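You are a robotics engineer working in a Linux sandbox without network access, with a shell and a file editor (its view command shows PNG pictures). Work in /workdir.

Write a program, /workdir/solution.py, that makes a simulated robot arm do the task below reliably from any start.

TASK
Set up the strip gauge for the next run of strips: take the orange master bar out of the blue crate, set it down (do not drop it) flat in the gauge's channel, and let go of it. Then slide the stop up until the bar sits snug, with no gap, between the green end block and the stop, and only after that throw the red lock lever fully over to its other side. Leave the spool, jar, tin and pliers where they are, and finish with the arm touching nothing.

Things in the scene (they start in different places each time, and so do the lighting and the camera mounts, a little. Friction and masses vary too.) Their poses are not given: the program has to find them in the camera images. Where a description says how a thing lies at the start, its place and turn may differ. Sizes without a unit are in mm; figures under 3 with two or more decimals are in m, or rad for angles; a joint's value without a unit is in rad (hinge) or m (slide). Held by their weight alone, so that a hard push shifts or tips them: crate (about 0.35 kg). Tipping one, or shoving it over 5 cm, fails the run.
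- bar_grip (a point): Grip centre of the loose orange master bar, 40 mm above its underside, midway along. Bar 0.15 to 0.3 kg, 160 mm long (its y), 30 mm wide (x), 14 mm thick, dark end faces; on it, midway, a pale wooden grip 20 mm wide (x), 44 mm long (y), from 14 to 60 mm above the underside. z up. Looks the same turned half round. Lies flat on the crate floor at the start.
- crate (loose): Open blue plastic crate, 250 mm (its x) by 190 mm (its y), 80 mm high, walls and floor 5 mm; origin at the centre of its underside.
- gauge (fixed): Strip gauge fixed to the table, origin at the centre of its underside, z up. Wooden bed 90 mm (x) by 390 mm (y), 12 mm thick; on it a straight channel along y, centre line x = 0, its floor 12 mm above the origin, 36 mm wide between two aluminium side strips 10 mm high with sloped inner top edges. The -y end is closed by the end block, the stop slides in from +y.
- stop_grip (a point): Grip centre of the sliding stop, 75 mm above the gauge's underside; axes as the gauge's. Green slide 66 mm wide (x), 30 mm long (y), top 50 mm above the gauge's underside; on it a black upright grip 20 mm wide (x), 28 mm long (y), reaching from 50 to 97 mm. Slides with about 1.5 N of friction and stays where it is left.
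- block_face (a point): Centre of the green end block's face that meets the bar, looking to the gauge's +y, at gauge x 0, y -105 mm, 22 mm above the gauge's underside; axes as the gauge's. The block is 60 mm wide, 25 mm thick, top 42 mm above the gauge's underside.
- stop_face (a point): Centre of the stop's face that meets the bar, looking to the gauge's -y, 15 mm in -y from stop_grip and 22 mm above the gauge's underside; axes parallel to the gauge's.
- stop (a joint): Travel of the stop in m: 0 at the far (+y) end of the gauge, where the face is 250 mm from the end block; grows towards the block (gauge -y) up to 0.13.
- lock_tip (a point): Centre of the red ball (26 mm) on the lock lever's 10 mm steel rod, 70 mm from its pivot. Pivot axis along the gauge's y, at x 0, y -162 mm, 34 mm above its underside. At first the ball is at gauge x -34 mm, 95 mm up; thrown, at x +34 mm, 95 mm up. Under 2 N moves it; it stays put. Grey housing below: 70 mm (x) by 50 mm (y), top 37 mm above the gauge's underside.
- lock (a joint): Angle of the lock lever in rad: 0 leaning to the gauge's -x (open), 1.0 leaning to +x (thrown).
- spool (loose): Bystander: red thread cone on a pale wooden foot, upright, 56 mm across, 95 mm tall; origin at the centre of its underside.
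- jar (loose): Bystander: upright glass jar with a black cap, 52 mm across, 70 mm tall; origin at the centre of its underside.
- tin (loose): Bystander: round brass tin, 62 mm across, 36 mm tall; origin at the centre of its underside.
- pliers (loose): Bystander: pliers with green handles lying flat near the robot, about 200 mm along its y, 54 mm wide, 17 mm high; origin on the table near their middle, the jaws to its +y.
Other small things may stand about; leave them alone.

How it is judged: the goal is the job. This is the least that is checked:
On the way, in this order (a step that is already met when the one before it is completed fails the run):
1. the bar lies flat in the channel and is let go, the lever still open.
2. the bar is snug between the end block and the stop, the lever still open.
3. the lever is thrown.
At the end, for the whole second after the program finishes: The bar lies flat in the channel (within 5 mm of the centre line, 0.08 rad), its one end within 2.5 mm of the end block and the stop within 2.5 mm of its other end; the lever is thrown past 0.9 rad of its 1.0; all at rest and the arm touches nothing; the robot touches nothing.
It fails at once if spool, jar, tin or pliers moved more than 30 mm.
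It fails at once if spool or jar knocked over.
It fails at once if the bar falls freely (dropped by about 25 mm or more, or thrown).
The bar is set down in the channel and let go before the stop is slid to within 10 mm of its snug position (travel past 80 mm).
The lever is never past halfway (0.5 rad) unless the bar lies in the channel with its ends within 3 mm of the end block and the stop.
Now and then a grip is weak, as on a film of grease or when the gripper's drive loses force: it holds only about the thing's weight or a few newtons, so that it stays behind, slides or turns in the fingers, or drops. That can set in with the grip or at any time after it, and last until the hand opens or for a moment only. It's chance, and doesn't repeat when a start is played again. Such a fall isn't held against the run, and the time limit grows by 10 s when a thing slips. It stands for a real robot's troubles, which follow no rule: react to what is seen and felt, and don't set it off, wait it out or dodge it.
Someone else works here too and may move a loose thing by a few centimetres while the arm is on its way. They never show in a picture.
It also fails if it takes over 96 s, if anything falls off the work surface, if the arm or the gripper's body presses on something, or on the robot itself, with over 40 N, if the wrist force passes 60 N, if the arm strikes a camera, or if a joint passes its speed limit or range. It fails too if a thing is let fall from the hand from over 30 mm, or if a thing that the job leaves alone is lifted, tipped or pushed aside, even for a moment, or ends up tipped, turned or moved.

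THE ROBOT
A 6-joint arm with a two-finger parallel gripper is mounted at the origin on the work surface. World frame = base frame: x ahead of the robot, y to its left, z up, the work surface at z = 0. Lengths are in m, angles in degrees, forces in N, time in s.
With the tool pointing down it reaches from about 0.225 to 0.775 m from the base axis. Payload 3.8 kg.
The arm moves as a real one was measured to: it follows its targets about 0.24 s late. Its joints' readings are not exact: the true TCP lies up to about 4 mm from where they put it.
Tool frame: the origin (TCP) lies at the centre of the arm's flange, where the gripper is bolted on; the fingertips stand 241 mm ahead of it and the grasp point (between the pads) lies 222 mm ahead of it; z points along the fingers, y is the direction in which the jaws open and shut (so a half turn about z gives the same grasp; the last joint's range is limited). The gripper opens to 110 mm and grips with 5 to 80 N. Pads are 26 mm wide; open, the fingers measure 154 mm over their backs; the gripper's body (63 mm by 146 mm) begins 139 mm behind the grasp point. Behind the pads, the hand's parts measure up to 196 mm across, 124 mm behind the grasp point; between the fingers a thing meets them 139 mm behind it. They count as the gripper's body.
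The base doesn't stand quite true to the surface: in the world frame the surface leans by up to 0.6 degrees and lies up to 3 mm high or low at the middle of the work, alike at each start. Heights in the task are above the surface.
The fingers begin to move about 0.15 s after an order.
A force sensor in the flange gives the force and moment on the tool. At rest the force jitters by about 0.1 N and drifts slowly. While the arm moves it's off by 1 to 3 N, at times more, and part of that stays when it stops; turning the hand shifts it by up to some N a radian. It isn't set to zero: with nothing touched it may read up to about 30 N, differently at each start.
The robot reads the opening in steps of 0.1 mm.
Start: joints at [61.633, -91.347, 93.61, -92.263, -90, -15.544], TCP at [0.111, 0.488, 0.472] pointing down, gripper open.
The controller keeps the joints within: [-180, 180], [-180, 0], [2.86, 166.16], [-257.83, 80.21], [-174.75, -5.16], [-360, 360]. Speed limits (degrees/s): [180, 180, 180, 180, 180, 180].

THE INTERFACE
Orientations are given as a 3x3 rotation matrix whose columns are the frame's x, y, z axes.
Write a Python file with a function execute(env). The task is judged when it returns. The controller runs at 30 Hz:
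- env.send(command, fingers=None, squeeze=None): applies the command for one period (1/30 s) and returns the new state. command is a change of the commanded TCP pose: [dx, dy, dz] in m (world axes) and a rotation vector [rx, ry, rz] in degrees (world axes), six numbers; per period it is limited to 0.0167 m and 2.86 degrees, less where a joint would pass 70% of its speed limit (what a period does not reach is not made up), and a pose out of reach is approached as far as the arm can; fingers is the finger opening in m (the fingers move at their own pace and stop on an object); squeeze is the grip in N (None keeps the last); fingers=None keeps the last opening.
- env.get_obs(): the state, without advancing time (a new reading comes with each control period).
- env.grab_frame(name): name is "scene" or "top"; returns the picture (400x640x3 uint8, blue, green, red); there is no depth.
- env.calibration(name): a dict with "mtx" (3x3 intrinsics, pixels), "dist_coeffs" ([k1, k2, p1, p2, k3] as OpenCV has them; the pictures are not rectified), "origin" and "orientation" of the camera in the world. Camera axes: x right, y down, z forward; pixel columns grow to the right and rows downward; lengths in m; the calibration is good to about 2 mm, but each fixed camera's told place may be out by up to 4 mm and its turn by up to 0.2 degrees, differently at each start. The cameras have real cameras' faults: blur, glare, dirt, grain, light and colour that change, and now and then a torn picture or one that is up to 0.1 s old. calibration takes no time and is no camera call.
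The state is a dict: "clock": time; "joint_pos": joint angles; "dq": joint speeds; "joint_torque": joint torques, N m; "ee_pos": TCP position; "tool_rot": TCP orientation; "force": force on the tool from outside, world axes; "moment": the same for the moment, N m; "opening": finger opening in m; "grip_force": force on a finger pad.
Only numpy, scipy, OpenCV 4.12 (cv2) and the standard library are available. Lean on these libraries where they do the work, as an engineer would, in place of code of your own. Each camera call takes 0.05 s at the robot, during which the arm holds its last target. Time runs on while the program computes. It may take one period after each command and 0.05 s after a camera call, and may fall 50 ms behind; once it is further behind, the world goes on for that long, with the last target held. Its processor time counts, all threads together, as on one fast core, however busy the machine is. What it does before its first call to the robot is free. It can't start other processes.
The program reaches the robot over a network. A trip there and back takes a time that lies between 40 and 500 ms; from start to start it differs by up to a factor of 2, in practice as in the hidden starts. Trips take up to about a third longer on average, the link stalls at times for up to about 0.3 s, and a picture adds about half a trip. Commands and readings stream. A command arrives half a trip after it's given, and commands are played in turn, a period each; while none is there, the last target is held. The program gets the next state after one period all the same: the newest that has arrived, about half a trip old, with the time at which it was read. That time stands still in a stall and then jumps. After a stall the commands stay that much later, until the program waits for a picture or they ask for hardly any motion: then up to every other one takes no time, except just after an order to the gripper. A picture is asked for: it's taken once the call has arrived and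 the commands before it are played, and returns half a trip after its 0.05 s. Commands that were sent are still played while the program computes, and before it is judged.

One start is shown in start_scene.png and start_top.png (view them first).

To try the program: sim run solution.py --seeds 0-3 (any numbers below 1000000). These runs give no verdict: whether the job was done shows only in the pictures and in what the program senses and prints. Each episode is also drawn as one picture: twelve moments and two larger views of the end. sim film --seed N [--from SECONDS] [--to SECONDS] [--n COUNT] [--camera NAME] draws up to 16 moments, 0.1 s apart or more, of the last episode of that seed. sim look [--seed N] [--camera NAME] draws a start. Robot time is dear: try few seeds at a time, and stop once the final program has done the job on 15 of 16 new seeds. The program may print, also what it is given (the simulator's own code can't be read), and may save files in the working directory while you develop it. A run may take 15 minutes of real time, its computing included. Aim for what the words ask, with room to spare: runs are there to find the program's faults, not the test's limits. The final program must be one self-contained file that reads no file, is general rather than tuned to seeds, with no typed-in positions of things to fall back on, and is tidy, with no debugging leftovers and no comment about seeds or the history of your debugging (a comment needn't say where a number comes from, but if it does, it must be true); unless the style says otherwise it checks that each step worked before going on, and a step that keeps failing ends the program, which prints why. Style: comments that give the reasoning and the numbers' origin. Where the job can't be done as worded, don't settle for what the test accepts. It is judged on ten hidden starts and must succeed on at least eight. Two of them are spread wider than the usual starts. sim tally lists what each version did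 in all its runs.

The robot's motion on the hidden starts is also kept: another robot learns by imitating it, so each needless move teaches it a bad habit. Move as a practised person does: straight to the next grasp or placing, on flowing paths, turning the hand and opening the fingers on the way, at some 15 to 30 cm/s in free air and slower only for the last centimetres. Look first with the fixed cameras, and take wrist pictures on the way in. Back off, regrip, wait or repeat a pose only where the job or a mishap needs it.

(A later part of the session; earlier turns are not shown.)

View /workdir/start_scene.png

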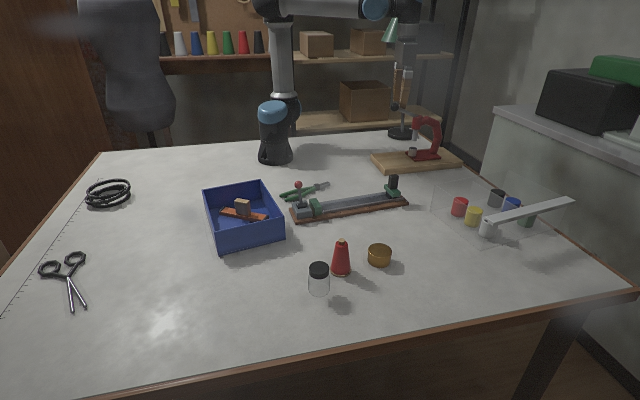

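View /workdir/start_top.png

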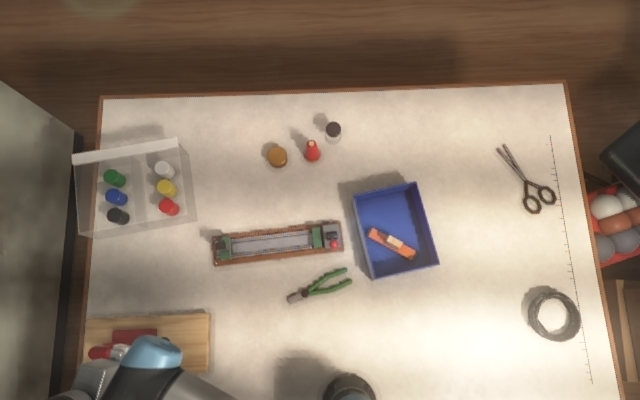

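```bash
cd /workdir; cat > vis.py <<'E'
import cv2
import numpy as np
from scipy.spatial.transform import Rotation

cv2.setNumThreads(1)
MM = 1e-3
UP = np.array([0.0, 0.0, 1.0])


def rot_z(angle):
    c, s = np.cos(angle), np.sin(angle)
    return np.array([[c, -s, 0], [s, c, 0], [0, 0, 1.0]])


def wrap(angle, period=2 * np.pi):
    return (angle + period / 2) % period - period / 2


def surface_z(xy):
    return 0.0


class Pose:
    """Place and heading of a thing; roll turns it about its own y, pitch about its own x."""

    def __init__(self, pos, yaw, pitch=0.0, roll=0.0):
        self.pos, self.yaw, self.pitch, self.roll = np.array(pos, float), yaw, pitch, roll
        self.rot = Rotation.from_euler("ZXY", [yaw, pitch, roll]).as_matrix()

    def world(self, local):
        return np.asarray(local) @ self.rot.T + self.pos

    def local(self, world):
        return (np.asarray(world) - self.pos) @ self.rot

    def moved(self, d):
        """d: shifts along the heading's x, y and the vertical, then yaw, pitch and roll."""
        return Pose(self.pos + rot_z(self.yaw) @ d[:3], self.yaw + d[3], self.pitch + d[4], self.roll + d[5])


def box(x, y, z, colour=None):
    """A part: its corners in m from ranges in mm, and the colour cue its outline shows in."""
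    return np.array([x[0], y[0], z[0]]) * MM, np.array([x[1], y[1], z[1]]) * MM, colour


BAR = [box((-15, 15), (-80, 80), (0, 14), "orange"), box((-10, 10), (-22, 22), (14, 60), "any")]
CRATE = [box((-125, 125), (-95, 95), (0, 80), "blue")]
CRATE_WALLS = [box((-125, -120), (-95, 95), (0, 80)), box((120, 125), (-95, 95), (0, 80)),
               box((-125, 125), (-95, -90), (0, 80)), box((-125, 125), (90, 95), (0, 80))]
GAUGE = [box((-45, 45), (-195, 195), (0, 12), "wood"), box((-30, 30), (-130, -105), (12, 42), "green"),
         box((-35, 35), (-187, -137), (12, 37), "any"),
         box((-30, -18), (-105, 185), (12, 22)), box((18, 30), (-105, 185), (12, 22))]
STOP = [box((-33, 33), (145, 175), (36, 50), "green"), box((-10, 10), (146, 174), (50, 97), "dark")]

# Colour cues: weights on blue, green, red, each high inside a part of that colour.
CUES = {"orange": (-0.7, -0.3, 1.0), "blue": (1.0, -0.3, -0.7), "green": (-0.3, 1.0, -0.7),
        "red": (-0.2, -0.8, 1.0), "wood": (-0.9, -0.3, 0.9), "dark": (-0.2, -0.2, -0.2)}


class Camera:
    def __init__(self, name, calibration):
        self.name = name
        self.mtx, self.dist = np.array(calibration["mtx"]), np.array(calibration["dist_coeffs"], float)
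        self.origin, self.rot = np.array(calibration["origin"]), np.array(calibration["orientation"])
        self.shift = np.zeros(2)
        self.image = None

    def project(self, points):
        p = (np.asarray(points) - self.origin) @ self.rot
        x, y = p[..., 0] / p[..., 2], p[..., 1] / p[..., 2]
        k1, k2, p1, p2, k3 = self.dist
        r2 = x * x + y * y
        radial = 1 + r2 * (k1 + r2 * (k2 + r2 * k3))
        u = x * radial + 2 * p1 * x * y + p2 * (r2 + 2 * x * x)
        v = y * radial + p1 * (r2 + 2 * y * y) + 2 * p2 * x * y
        return np.stack([u, v], -1) * np.diag(self.mtx)[:2] + self.mtx[:2, 2] + self.shift

    def sample(self, pixels, image=None):
        return cv2.remap(self.image if image is None else image, pixels.astype(np.float32), None, cv2.INTER_LINEAR, borderMode=cv2.BORDER_REPLICATE)

    def load(self, frame):
        """Scale the colours so that the work surface, most of what lies ahead of the robot, is white."""
        grid = np.stack(np.meshgrid(np.linspace(0.3, 0.8, 16), np.linspace(-0.4, 0.4, 24), [0.0]), -1)[:, :, 0]
        image = cv2.GaussianBlur(frame.astype(np.float32), (0, 0), 0.6)
        white = np.median(self.sample(self.project(grid), image).reshape(-1, 3), 0)
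        self.image = image / np.maximum(white, 10).astype(np.float32)

    def plan_view(self, centre, half, z, step):
        """The picture laid onto the level plane z: rows along world x, columns along world y."""
        xs, ys = (c + np.arange(-h, h, step) for c, h in zip(centre, half))
        grid = np.stack(np.meshgrid(xs, ys, [z], indexing="ij"), -1)[:, :, 0]
        return self.sample(self.project(grid)), grid


def cue(colours, name):
    """How strongly colours show a cue, regardless of how brightly they are lit."""
    return colours @ np.float32(CUES[name]) / (colours.mean(-1) + np.float32(0.15))


def hidden(points, eye, things):
    """Which points have a part of one of the things, (pose, parts) each, between them and the eye."""
    result = np.zeros(len(points), bool)
    for pose, parts in things:
        start = pose.local(points)[:, None]
        ray = pose.local(eye) - start + 1e-12
        a = (np.array([p[0] for p in parts]) + 0.2 * MM - start) / ray
        b = (np.array([p[1] for p in parts]) - 0.2 * MM - start) / ray
        result |= (np.maximum(np.minimum(a, b).max(-1), 0) < np.maximum(a, b).min(-1)).any(1)
    return result


def outline(parts, eye, spacing=0.006):
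    """Points on the parts' outlines as seen from eye: place, edge direction, part's centre, cue."""
    places, tangents, centres, names = [], [], [], []
    for low, high, name in parts:
        if name is None:
            continue
        facing = np.array([eye < low, eye > high])
        for axis in range(3):
            i, j = (axis + 1) % 3, (axis + 2) % 3
            count = max(int((high - low)[axis] / spacing) - 1, 1)
            along = np.linspace(low[axis], high[axis], count + 2)[1:-1]
            for side_i, side_j in np.ndindex(2, 2):
                if facing[side_i, i] != facing[side_j, j]:
                    p = np.empty((count, 3))
                    p[:, axis], p[:, i], p[:, j] = along, (low, high)[side_i][i], (low, high)[side_j][j]
                    places.append(p)
                    tangents += [np.eye(3)[axis]] * count
                    centres += [(low + high) / 2] * count
                    names += [name] * count
    return np.vstack(places), np.array(tangents), np.array(centres), np.array(names)


PROFILE_STEP = 0.25
PROFILE = np.arange(-7, 7.01, PROFILE_STEP)


def edge_profiles(camera, pose, parts, others):
    """For each visible outline point: edge strength across the outline, and its motion with the pose."""
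    places, tangents, centres, names = outline(parts, pose.local(camera.origin))
    seen = ~hidden(pose.world(places), camera.origin, [(pose, parts)] + list(others))
    if not seen.any():
        return np.zeros((0, len(PROFILE) - 6)), np.zeros((0, 6)), np.zeros((0, 2))
    places, tangents, centres, names = places[seen], tangents[seen], centres[seen], names[seen]
    pixel = camera.project(pose.world(places))
    along = camera.project(pose.world(places + MM * tangents)) - pixel
    length = np.linalg.norm(along, axis=1, keepdims=True) + 1e-9
    along /= length
    normal = along[:, ::-1] * [1, -1]
    normal *= np.sign(np.sum(normal * (pixel - camera.project(pose.world(centres))), 1, keepdims=True))
    across = pixel[:, None] + PROFILE[:, None] * normal[:, None]
    colours = sum(camera.sample(across + k * along[:, None]) for k in (-1, 0, 1)) / 3
    fall = colours[:, :-6] - colours[:, 6:]
    strength = np.linalg.norm(fall - 0.6 * fall.mean(-1, keepdims=True), axis=-1)
    for name in set(names) - {"any"}:
        rows = names == name
        strength[rows] = np.maximum(fall[rows] @ np.float32(CUES[name]), 0)
    strength /= strength.max(1, keepdims=True) + 0.1
    strength *= np.minimum(length / 0.25, 1)
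    motion = np.stack([np.sum((camera.project(pose.moved(1e-4 * d).world(places)) - pixel) * normal, 1) / 1e-4
                       for d in np.eye(6)], 1)
    return strength, motion, normal


def align(cameras, pose, parts, spread, others=(), shift_spread=1e-3, reach=(3.0, 1.2, 0.7)):
    """Move the pose until the parts' outlines lie on the pictures' edges.

    spread is how far each of the pose's six numbers is expected to be out (0 holds it), shift_spread
    the same in pixels for each camera's picture as a whole. Each outline point is drawn to the strong
    edges within a window that narrows in steps. Returns the pose, the pictures' shifts, and each
    camera's sum of edge strength on the outline."""
    scale = np.r_[np.maximum(spread, 1e-9), np.full(2 * len(cameras), shift_spread)]
    offsets = PROFILE[3:-3]
    total = np.zeros(len(scale))
    before = [camera.shift for camera in cameras]
    for window in reach:
        strengths, rows, owner = [], [], []
        for k, camera in enumerate(cameras):
            camera.shift = before[k] + total[6 + 2 * k:8 + 2 * k]
            strength, motion, normal = edge_profiles(camera, pose, parts, others)
            camera.shift = before[k]
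            row = np.zeros((len(motion), len(scale)))
            row[:, :6], row[:, 6 + 2 * k:8 + 2 * k] = motion, normal
            strengths.append(strength), rows.append(row), owner.append(np.full(len(row), k))
        strength, rows, owner = np.vstack(strengths) ** 2, np.vstack(rows) * scale, np.concatenate(owner)
        step = np.zeros(len(scale))
        for _ in range(8):
            pull = strength * np.exp(-0.5 * ((offsets - (rows @ step)[:, None]) / window) ** 2)
            weight = pull.sum(1) * PROFILE_STEP / window
            target = pull @ offsets / (pull.sum(1) + 1e-9)
            step = np.linalg.solve((rows.T * weight) @ rows + np.eye(len(scale)),
                                   rows.T @ (weight * target) - total / scale)
        total += step * scale
        pose = pose.moved((step * scale)[:6])
    support = np.array([[weight[owner == k].sum(), (owner == k).sum()] for k in range(len(cameras))])
    return pose, total[6:].reshape(-1, 2), support


def match(view, grid, paint, size, yaws):
    """Best place and heading of a flat pattern in a plan view. paint(x, y) gives the pattern."""
    step = grid[1, 0, 0] - grid[0, 0, 0]
    n = int(size / step)
    dx, dy = np.mgrid[-n:n + 1, -n:n + 1] * step / MM
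    view = cv2.copyMakeBorder(view, n, n, n, n, cv2.BORDER_CONSTANT)
    best = (-np.inf,)
    for yaw in yaws:
        c, s = np.cos(yaw), np.sin(yaw)
        score = cv2.matchTemplate(view, paint(c * dx + s * dy, c * dy - s * dx).astype(np.float32), cv2.TM_CCORR)
        _, value, _, (column, row) = cv2.minMaxLoc(score)
        if value > best[0]:
            best = (value, Pose(grid[row, column], yaw))
    return best


def patch(x, y, half_x, half_y, border):
    """Pattern that takes the mean over a rectangle less the mean over a border round it."""
    inside = (abs(x) < half_x) & (abs(y) < half_y)
    ring = (abs(x) < half_x + border) & (abs(y) < half_y + border) & ~inside
    return inside / inside.sum() - ring / ring.sum()


WORK_CENTRE, WORK_HALF = (0.5, 0.0), (0.35, 0.65)


def on_surface(pose, height=0.0):
    return Pose([*pose.pos[:2], surface_z(pose.pos) + height], pose.yaw)


def gauge_pattern(x, y):
    bed = (abs(x) < 45) & (abs(y) < 195)
    wood = bed & (abs(x) > 31)
    rest = (abs(x) < 62) & (abs(y) < 212) & ~wood
    return np.dstack([wood / wood.sum() - rest / rest.sum(), 0.5 * patch(x, y + 118, 30, 13, 14)])


def find_gauge(cameras):
    view, grid = cameras[0].plan_view(WORK_CENTRE, WORK_HALF, 0.015, 0.007)
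    view = np.dstack([np.clip(cue(view, "orange"), 0, 0.4), np.clip(cue(view, "green"), 0, 0.25)])
    score, pose = match(view, grid, gauge_pattern, 0.22, np.radians(np.arange(-180, 180, 4)))
    pose = align(cameras[:1], on_surface(pose), GAUGE, [0.02, 0.02, 0, 0.1, 0, 0], reach=(3.0, 1.5))[0]
    return score, pose


def find_crate(cameras, centre=WORK_CENTRE, half=WORK_HALF):
    view, grid = cameras[0].plan_view(centre, half, 0.05, 0.01)
    score, pose = match(np.clip(cue(view, "blue"), 0, 0.25), grid, lambda x, y: patch(x, y, 128, 98, 25), 0.2,
                        np.radians(np.arange(-90, 90, 5)))
    return score, align(cameras, on_surface(pose), CRATE, [0.02, 0.02, 0, 0.1, 0, 0])[0]


def find_bar(cameras, centre, half, floor, others):
    view, grid = cameras[0].plan_view(centre, half, floor + 0.014, 0.004)
    score, pose = match(np.clip(cue(view, "orange"), 0, 0.7), grid, lambda x, y: patch(x, y, 15, 80, 10), 0.096,
                        np.radians(np.arange(-90, 90, 5)))
    return score, align(cameras, on_surface(pose, floor), BAR, [0.01, 0.01, 0, 0.1, 0, 0], others)
E
cat > dbg.py <<'E'
import pickle,cv2,glob,numpy as np,time
from vis import *
def draw(cam,things,centre,w=160,h=90,s=4,raw=None):
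    c=cam.project(centre).astype(int); x0=max(0,min(640-w,c[0]-w//2)); y0=max(0,min(400-h,c[1]-h//2))
    im=np.clip(cam.image*220,0,255).astype(np.uint8) if raw is None else raw
    im=cv2.resize(im[y0:y0+h,x0:x0+w],None,fx=s,fy=s,interpolation=cv2.INTER_CUBIC)
    for pose,parts in things:
        if all(p[2] is None for p in parts): continue
        p=pose.world(outline(parts,pose.local(cam.origin))[0])
        p=p[~hidden(p,cam.origin,[t for t in things if t[1] is not CRATE or parts is CRATE])]
        for q in (cam.project(p)-[x0,y0]+.5)*s-.5: cv2.circle(im,tuple(np.round(q).astype(int)),1,(0,255,255),-1)
    return im
def tile(ims,n):
    ims=list(ims)
    while len(ims)%n: ims.append(np.zeros_like(ims[0]))
    return np.vstack([np.hstack(ims[i:i+n]) for i in range(0,len(ims),n)])
E
cat > t1.py <<'E'
from dbg import *
np.set_printoptions(precision=2,suppress=True,linewidth=200)
G=[];B=[]
for f in sorted(glob.glob('data/c*.pkl')):
    d=pickle.load(open(f,'rb'))
    for k in range(2):
        cams=[Camera(n,d['cal'][n]) for n in('top','scene')]
        t=time.time()
        for c in cams: c.load(d['fr'][c.name][k])
        s,g0=find_gauge(cams)
        g,sh,sup=align(cams,g0,GAUGE,[.02,.02,0,.1,0,0],shift_spread=1.0)
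        for c,x in zip(cams,sh): c.shift=x
        t1=time.time()
        st=align(cams,g,STOP,[0,.02,0,0,0,0],[(g,GAUGE)])[0]
        sc,cr=find_crate(cams)
        sb,(b,_,sup2)=find_bar(cams,cr.pos[:2],(.15,.15),.005,[(cr,CRATE_WALLS)])
        l=cr.local(b.pos)*1e3
        print('%.2f'%s,g.pos[:2]*1e3,'%.2f'%np.degrees(g.yaw),sh.ravel(),sup[:,0]/sup[:,1],'stop %.1f'%(g.local(st.pos)[1]*1e3),'|%.2f'%sc,cr.pos[:2]*1e3,'|%.2f'%sb,b.pos[:2]*1e3,'%.1f'%np.degrees(b.yaw),sup2[:,0]/sup2[:,1],'wall',np.array([120,90])-abs(l[:2]),'%.2f %.2f'%(t1-t,time.time()-t1))
    for c in cams:
        G.append(draw(c,[(g,GAUGE),(st,STOP)],g.pos+[0,0,.03],160,70,3)); B.append(draw(c,[(cr,CRATE),(cr,CRATE_WALLS),(b,BAR)],b.pos,80,80,4))
cv2.imwrite('a.png',tile(G,4));cv2.imwrite('b.png',tile(B,6))
E
python3 t1.py
```

View /workdir/a.png

View /workdir/b.png

```text
0.20 [629.18  96.72] -6.60 [ 0.62 -0.69  0.43 -0.82] [0.39 0.34] stop -6.9 |0.15 [ 473.3  -254.13] |0.41 [ 475.46 -247.55] -92.1 [0.67 0.6 ] wall [119.62  83.08] 0.40 0.05
0.20 [629.15  96.7 ] -6.61 [ 0.62 -0.7   0.43 -0.81] [0.39 0.34] stop -7.0 |0.15 [ 473.29 -254.13] |0.41 [ 475.54 -247.54] -92.1 [0.67 0.6 ] wall [119.71  83.05] 0.35 0.08
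0.24 [635.79  83.24] -10.41 [ 0.57 -0.77  0.37 -1.23] [0.46 0.31] stop -12.3 |0.17 [ 579.25 -356.2 ] |0.36 [ 503.87 -320.51] 19.2 [0.63 0.57] wall [89.5  12.37] 0.42 0.08
0.24 [635.79  83.29] -10.40 [ 0.58 -0.79  0.37 -1.22] [0.45 0.29] stop -12.3 |0.17 [ 579.2  -356.35] |0.35 [ 503.76 -320.54] 19.2 [0.64 0.56] wall [89.32 12.34] 0.45 0.08
0.18 [504.36 201.94] -11.67 [-0.32 -0.3  -0.36 -0.16] [0.41 0.37] stop -19.6 |0.18 [ 449.39 -178.6 ] |0.15 [ 427.47 -196.91] -90.7 [0.49 0.53] wall [106.14  65.03] 0.31 0.05
0.18 [504.16 201.81] -11.65 [-0.28 -0.29 -0.31 -0.14] [0.41 0.37] stop -19.5 |0.18 [ 448.91 -178.77] |0.15 [ 427.19 -196.9 ] -90.8 [0.49 0.53] wall [106.27  65.26] 0.25 0.05
0.24 [484.13  81.54] 7.04 [ 0.23 -1.41 -0.04 -1.3 ] [0.53 0.4 ] stop -1.0 |0.16 [ 464.49 -307.56] |0.32 [ 478.75 -292.24] 55.5 [0.66 0.71] wall [101.67  79.89] 0.39 0.07
0.24 [484.14  81.5 ] 7.03 [ 0.24 -1.4  -0.02 -1.3 ] [0.53 0.4 ] stop -1.1 |0.16 [ 464.59 -307.54] |0.32 [ 478.73 -292.22] 55.3 [0.64 0.7 ] wall [101.78  79.87] 0.32 0.04
0.20 [544.82 205.19] 7.60 [-0.06 -0.96 -0.25 -0.4 ] [0.44 0.45] stop -22.0 |0.14 [ 647.35 -208.13] |0.36 [ 600.49 -190.67] 69.7 [0.69 0.96] wall [110.32  40.94] 0.35 0.07
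0.20 [544.88 205.09] 7.59 [-0.08 -0.94 -0.25 -0.41] [0.44 0.46] stop -21.7 |0.14 [ 652.35 -177.58] |0.36 [ 599.91 -190.43] 69.6 [0.71 0.97] wall [99.18 40.19] 0.29 0.06
0.26 [616.31 133.29] -10.05 [ 0.11 -1.72 -0.04 -0.93] [0.56 0.44] stop -13.6 |0.13 [ 545.   -223.99] |0.40 [ 536.8  -217.66] -18.7 [0.59 0.78] wall [111.18  84.58] 0.33 0.07
0.26 [616.3  133.32] -10.03 [ 0.11 -1.71 -0.05 -0.92] [0.56 0.44] stop -13.6 |0.14 [ 544.7  -224.01] |0.40 [ 536.68 -217.79] -18.6 [0.59 0.77] wall [111.37  84.66] 0.31 0.07
0.22 [659.16  90.41] 3.39 [ 0.68 -0.92  0.41 -0.39] [0.41 0.37] stop -13.0 |0.16 [ 467.19 -119.36] |0.37 [ 478.18 -112.54] 18.8 [0.68 0.78] wall [108.22  84.65] 0.32 0.05
0.21 [659.17  90.47] 3.39 [ 0.66 -0.92  0.4  -0.39] [0.41 0.36] stop -13.0 |0.16 [ 467.17 -119.37] |0.37 [ 478.16 -112.53] 18.8 [0.69 0.77] wall [108.22  84.63] 0.36 0.07
0.26 [427.02 293.19] 7.18 [ 0.25 -0.11  0.25  0.76] [0.46 0.46] stop -5.9 |0.16 [ 583.45 -246.67] |0.29 [ 538.43 -140.28] -69.6 [0.42 0.42] wall [111.07 -25.18] 0.35 0.07
0.25 [427.08 293.17] 7.17 [ 0.26 -0.13  0.27  0.74] [0.47 0.47] stop -5.9 |0.16 [ 583.52 -246.56] |0.29 [ 538.61 -140.19] -69.4 [0.41 0.43] wall [111.05 -25.12] 0.36 0.07
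0.26 [507.35 140.92] -4.05 [ 0.63 -0.29  0.6  -0.18] [0.44 0.33] stop -16.1 |0.15 [ 451.27 -326.06] |0.34 [ 404.99 -215.44] -77.7 [0.61 0.37] wall [ 93.74 -27.  ] 0.37 0.07
0.26 [507.32 140.91] -4.05 [ 0.63 -0.3   0.6  -0.2 ] [0.44 0.32] stop -16.1 |0.15 [ 451.29 -326.03] |0.34 [ 404.91 -215.48] -77.6 [0.61 0.37] wall [ 93.66 -26.96] 0.37 0.07
0.27 [502.56 208.11] -1.20 [ 0.22 -0.26  0.23 -0.18] [0.51 0.3 ] stop -5.6 |0.15 [ 539.32 -363.48] |0.28 [ 532.44 -249.13] -88.7 [0.44 0.38] wall [119.27 -24.56] 0.39 0.07
0.27 [502.59 208.  ] -1.17 [ 0.23 -0.25  0.26 -0.17] [0.5 0.3] stop -5.5 |0.15 [ 539.22 -363.31] |0.29 [ 532.52 -249.06] -88.6 [0.43 0.38] wall [119.44 -24.45] 0.39 0.07
0.22 [615.18 177.03] 7.91 [-0.85 -0.18 -0.75  0.64] [0.46 0.3 ] stop 3.8 |0.13 [ 611.59 -249.58] |0.34 [ 664.52 -206.66] 55.1 [0.77 0.52] wall [86.39 30.72] 0.40 0.07
0.22 [615.4  177.05] 7.90 [-0.84 -0.12 -0.71  0.61] [0.46 0.3 ] stop 3.8 |0.13 [ 612.13 -250.49] |0.35 [ 664.82 -206.76] 55.2 [0.77 0.51] wall [86.06 30.53] 0.38 0.07
0.20 [513.94 106.29] -4.74 [-0.08 -1.66 -0.34 -2.36] [0.44 0.38] stop -12.0 |0.13 [ 760.35 -259.5 ] |0.38 [ 661.25 -259.98] -26.5 [0.77 0.66] wall [83.17 -2.  ] 0.37 0.07
0.20 [514.03 106.31] -4.71 [-0.07 -1.63 -0.33 -2.39] [0.44 0.38] stop -11.9 |0.13 [ 774.01 -302.43] |0.38 [ 661.72 -260.99] -26.6 [0.77 1.08] wall [107.67 -29.05] 0.37 0.07
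```

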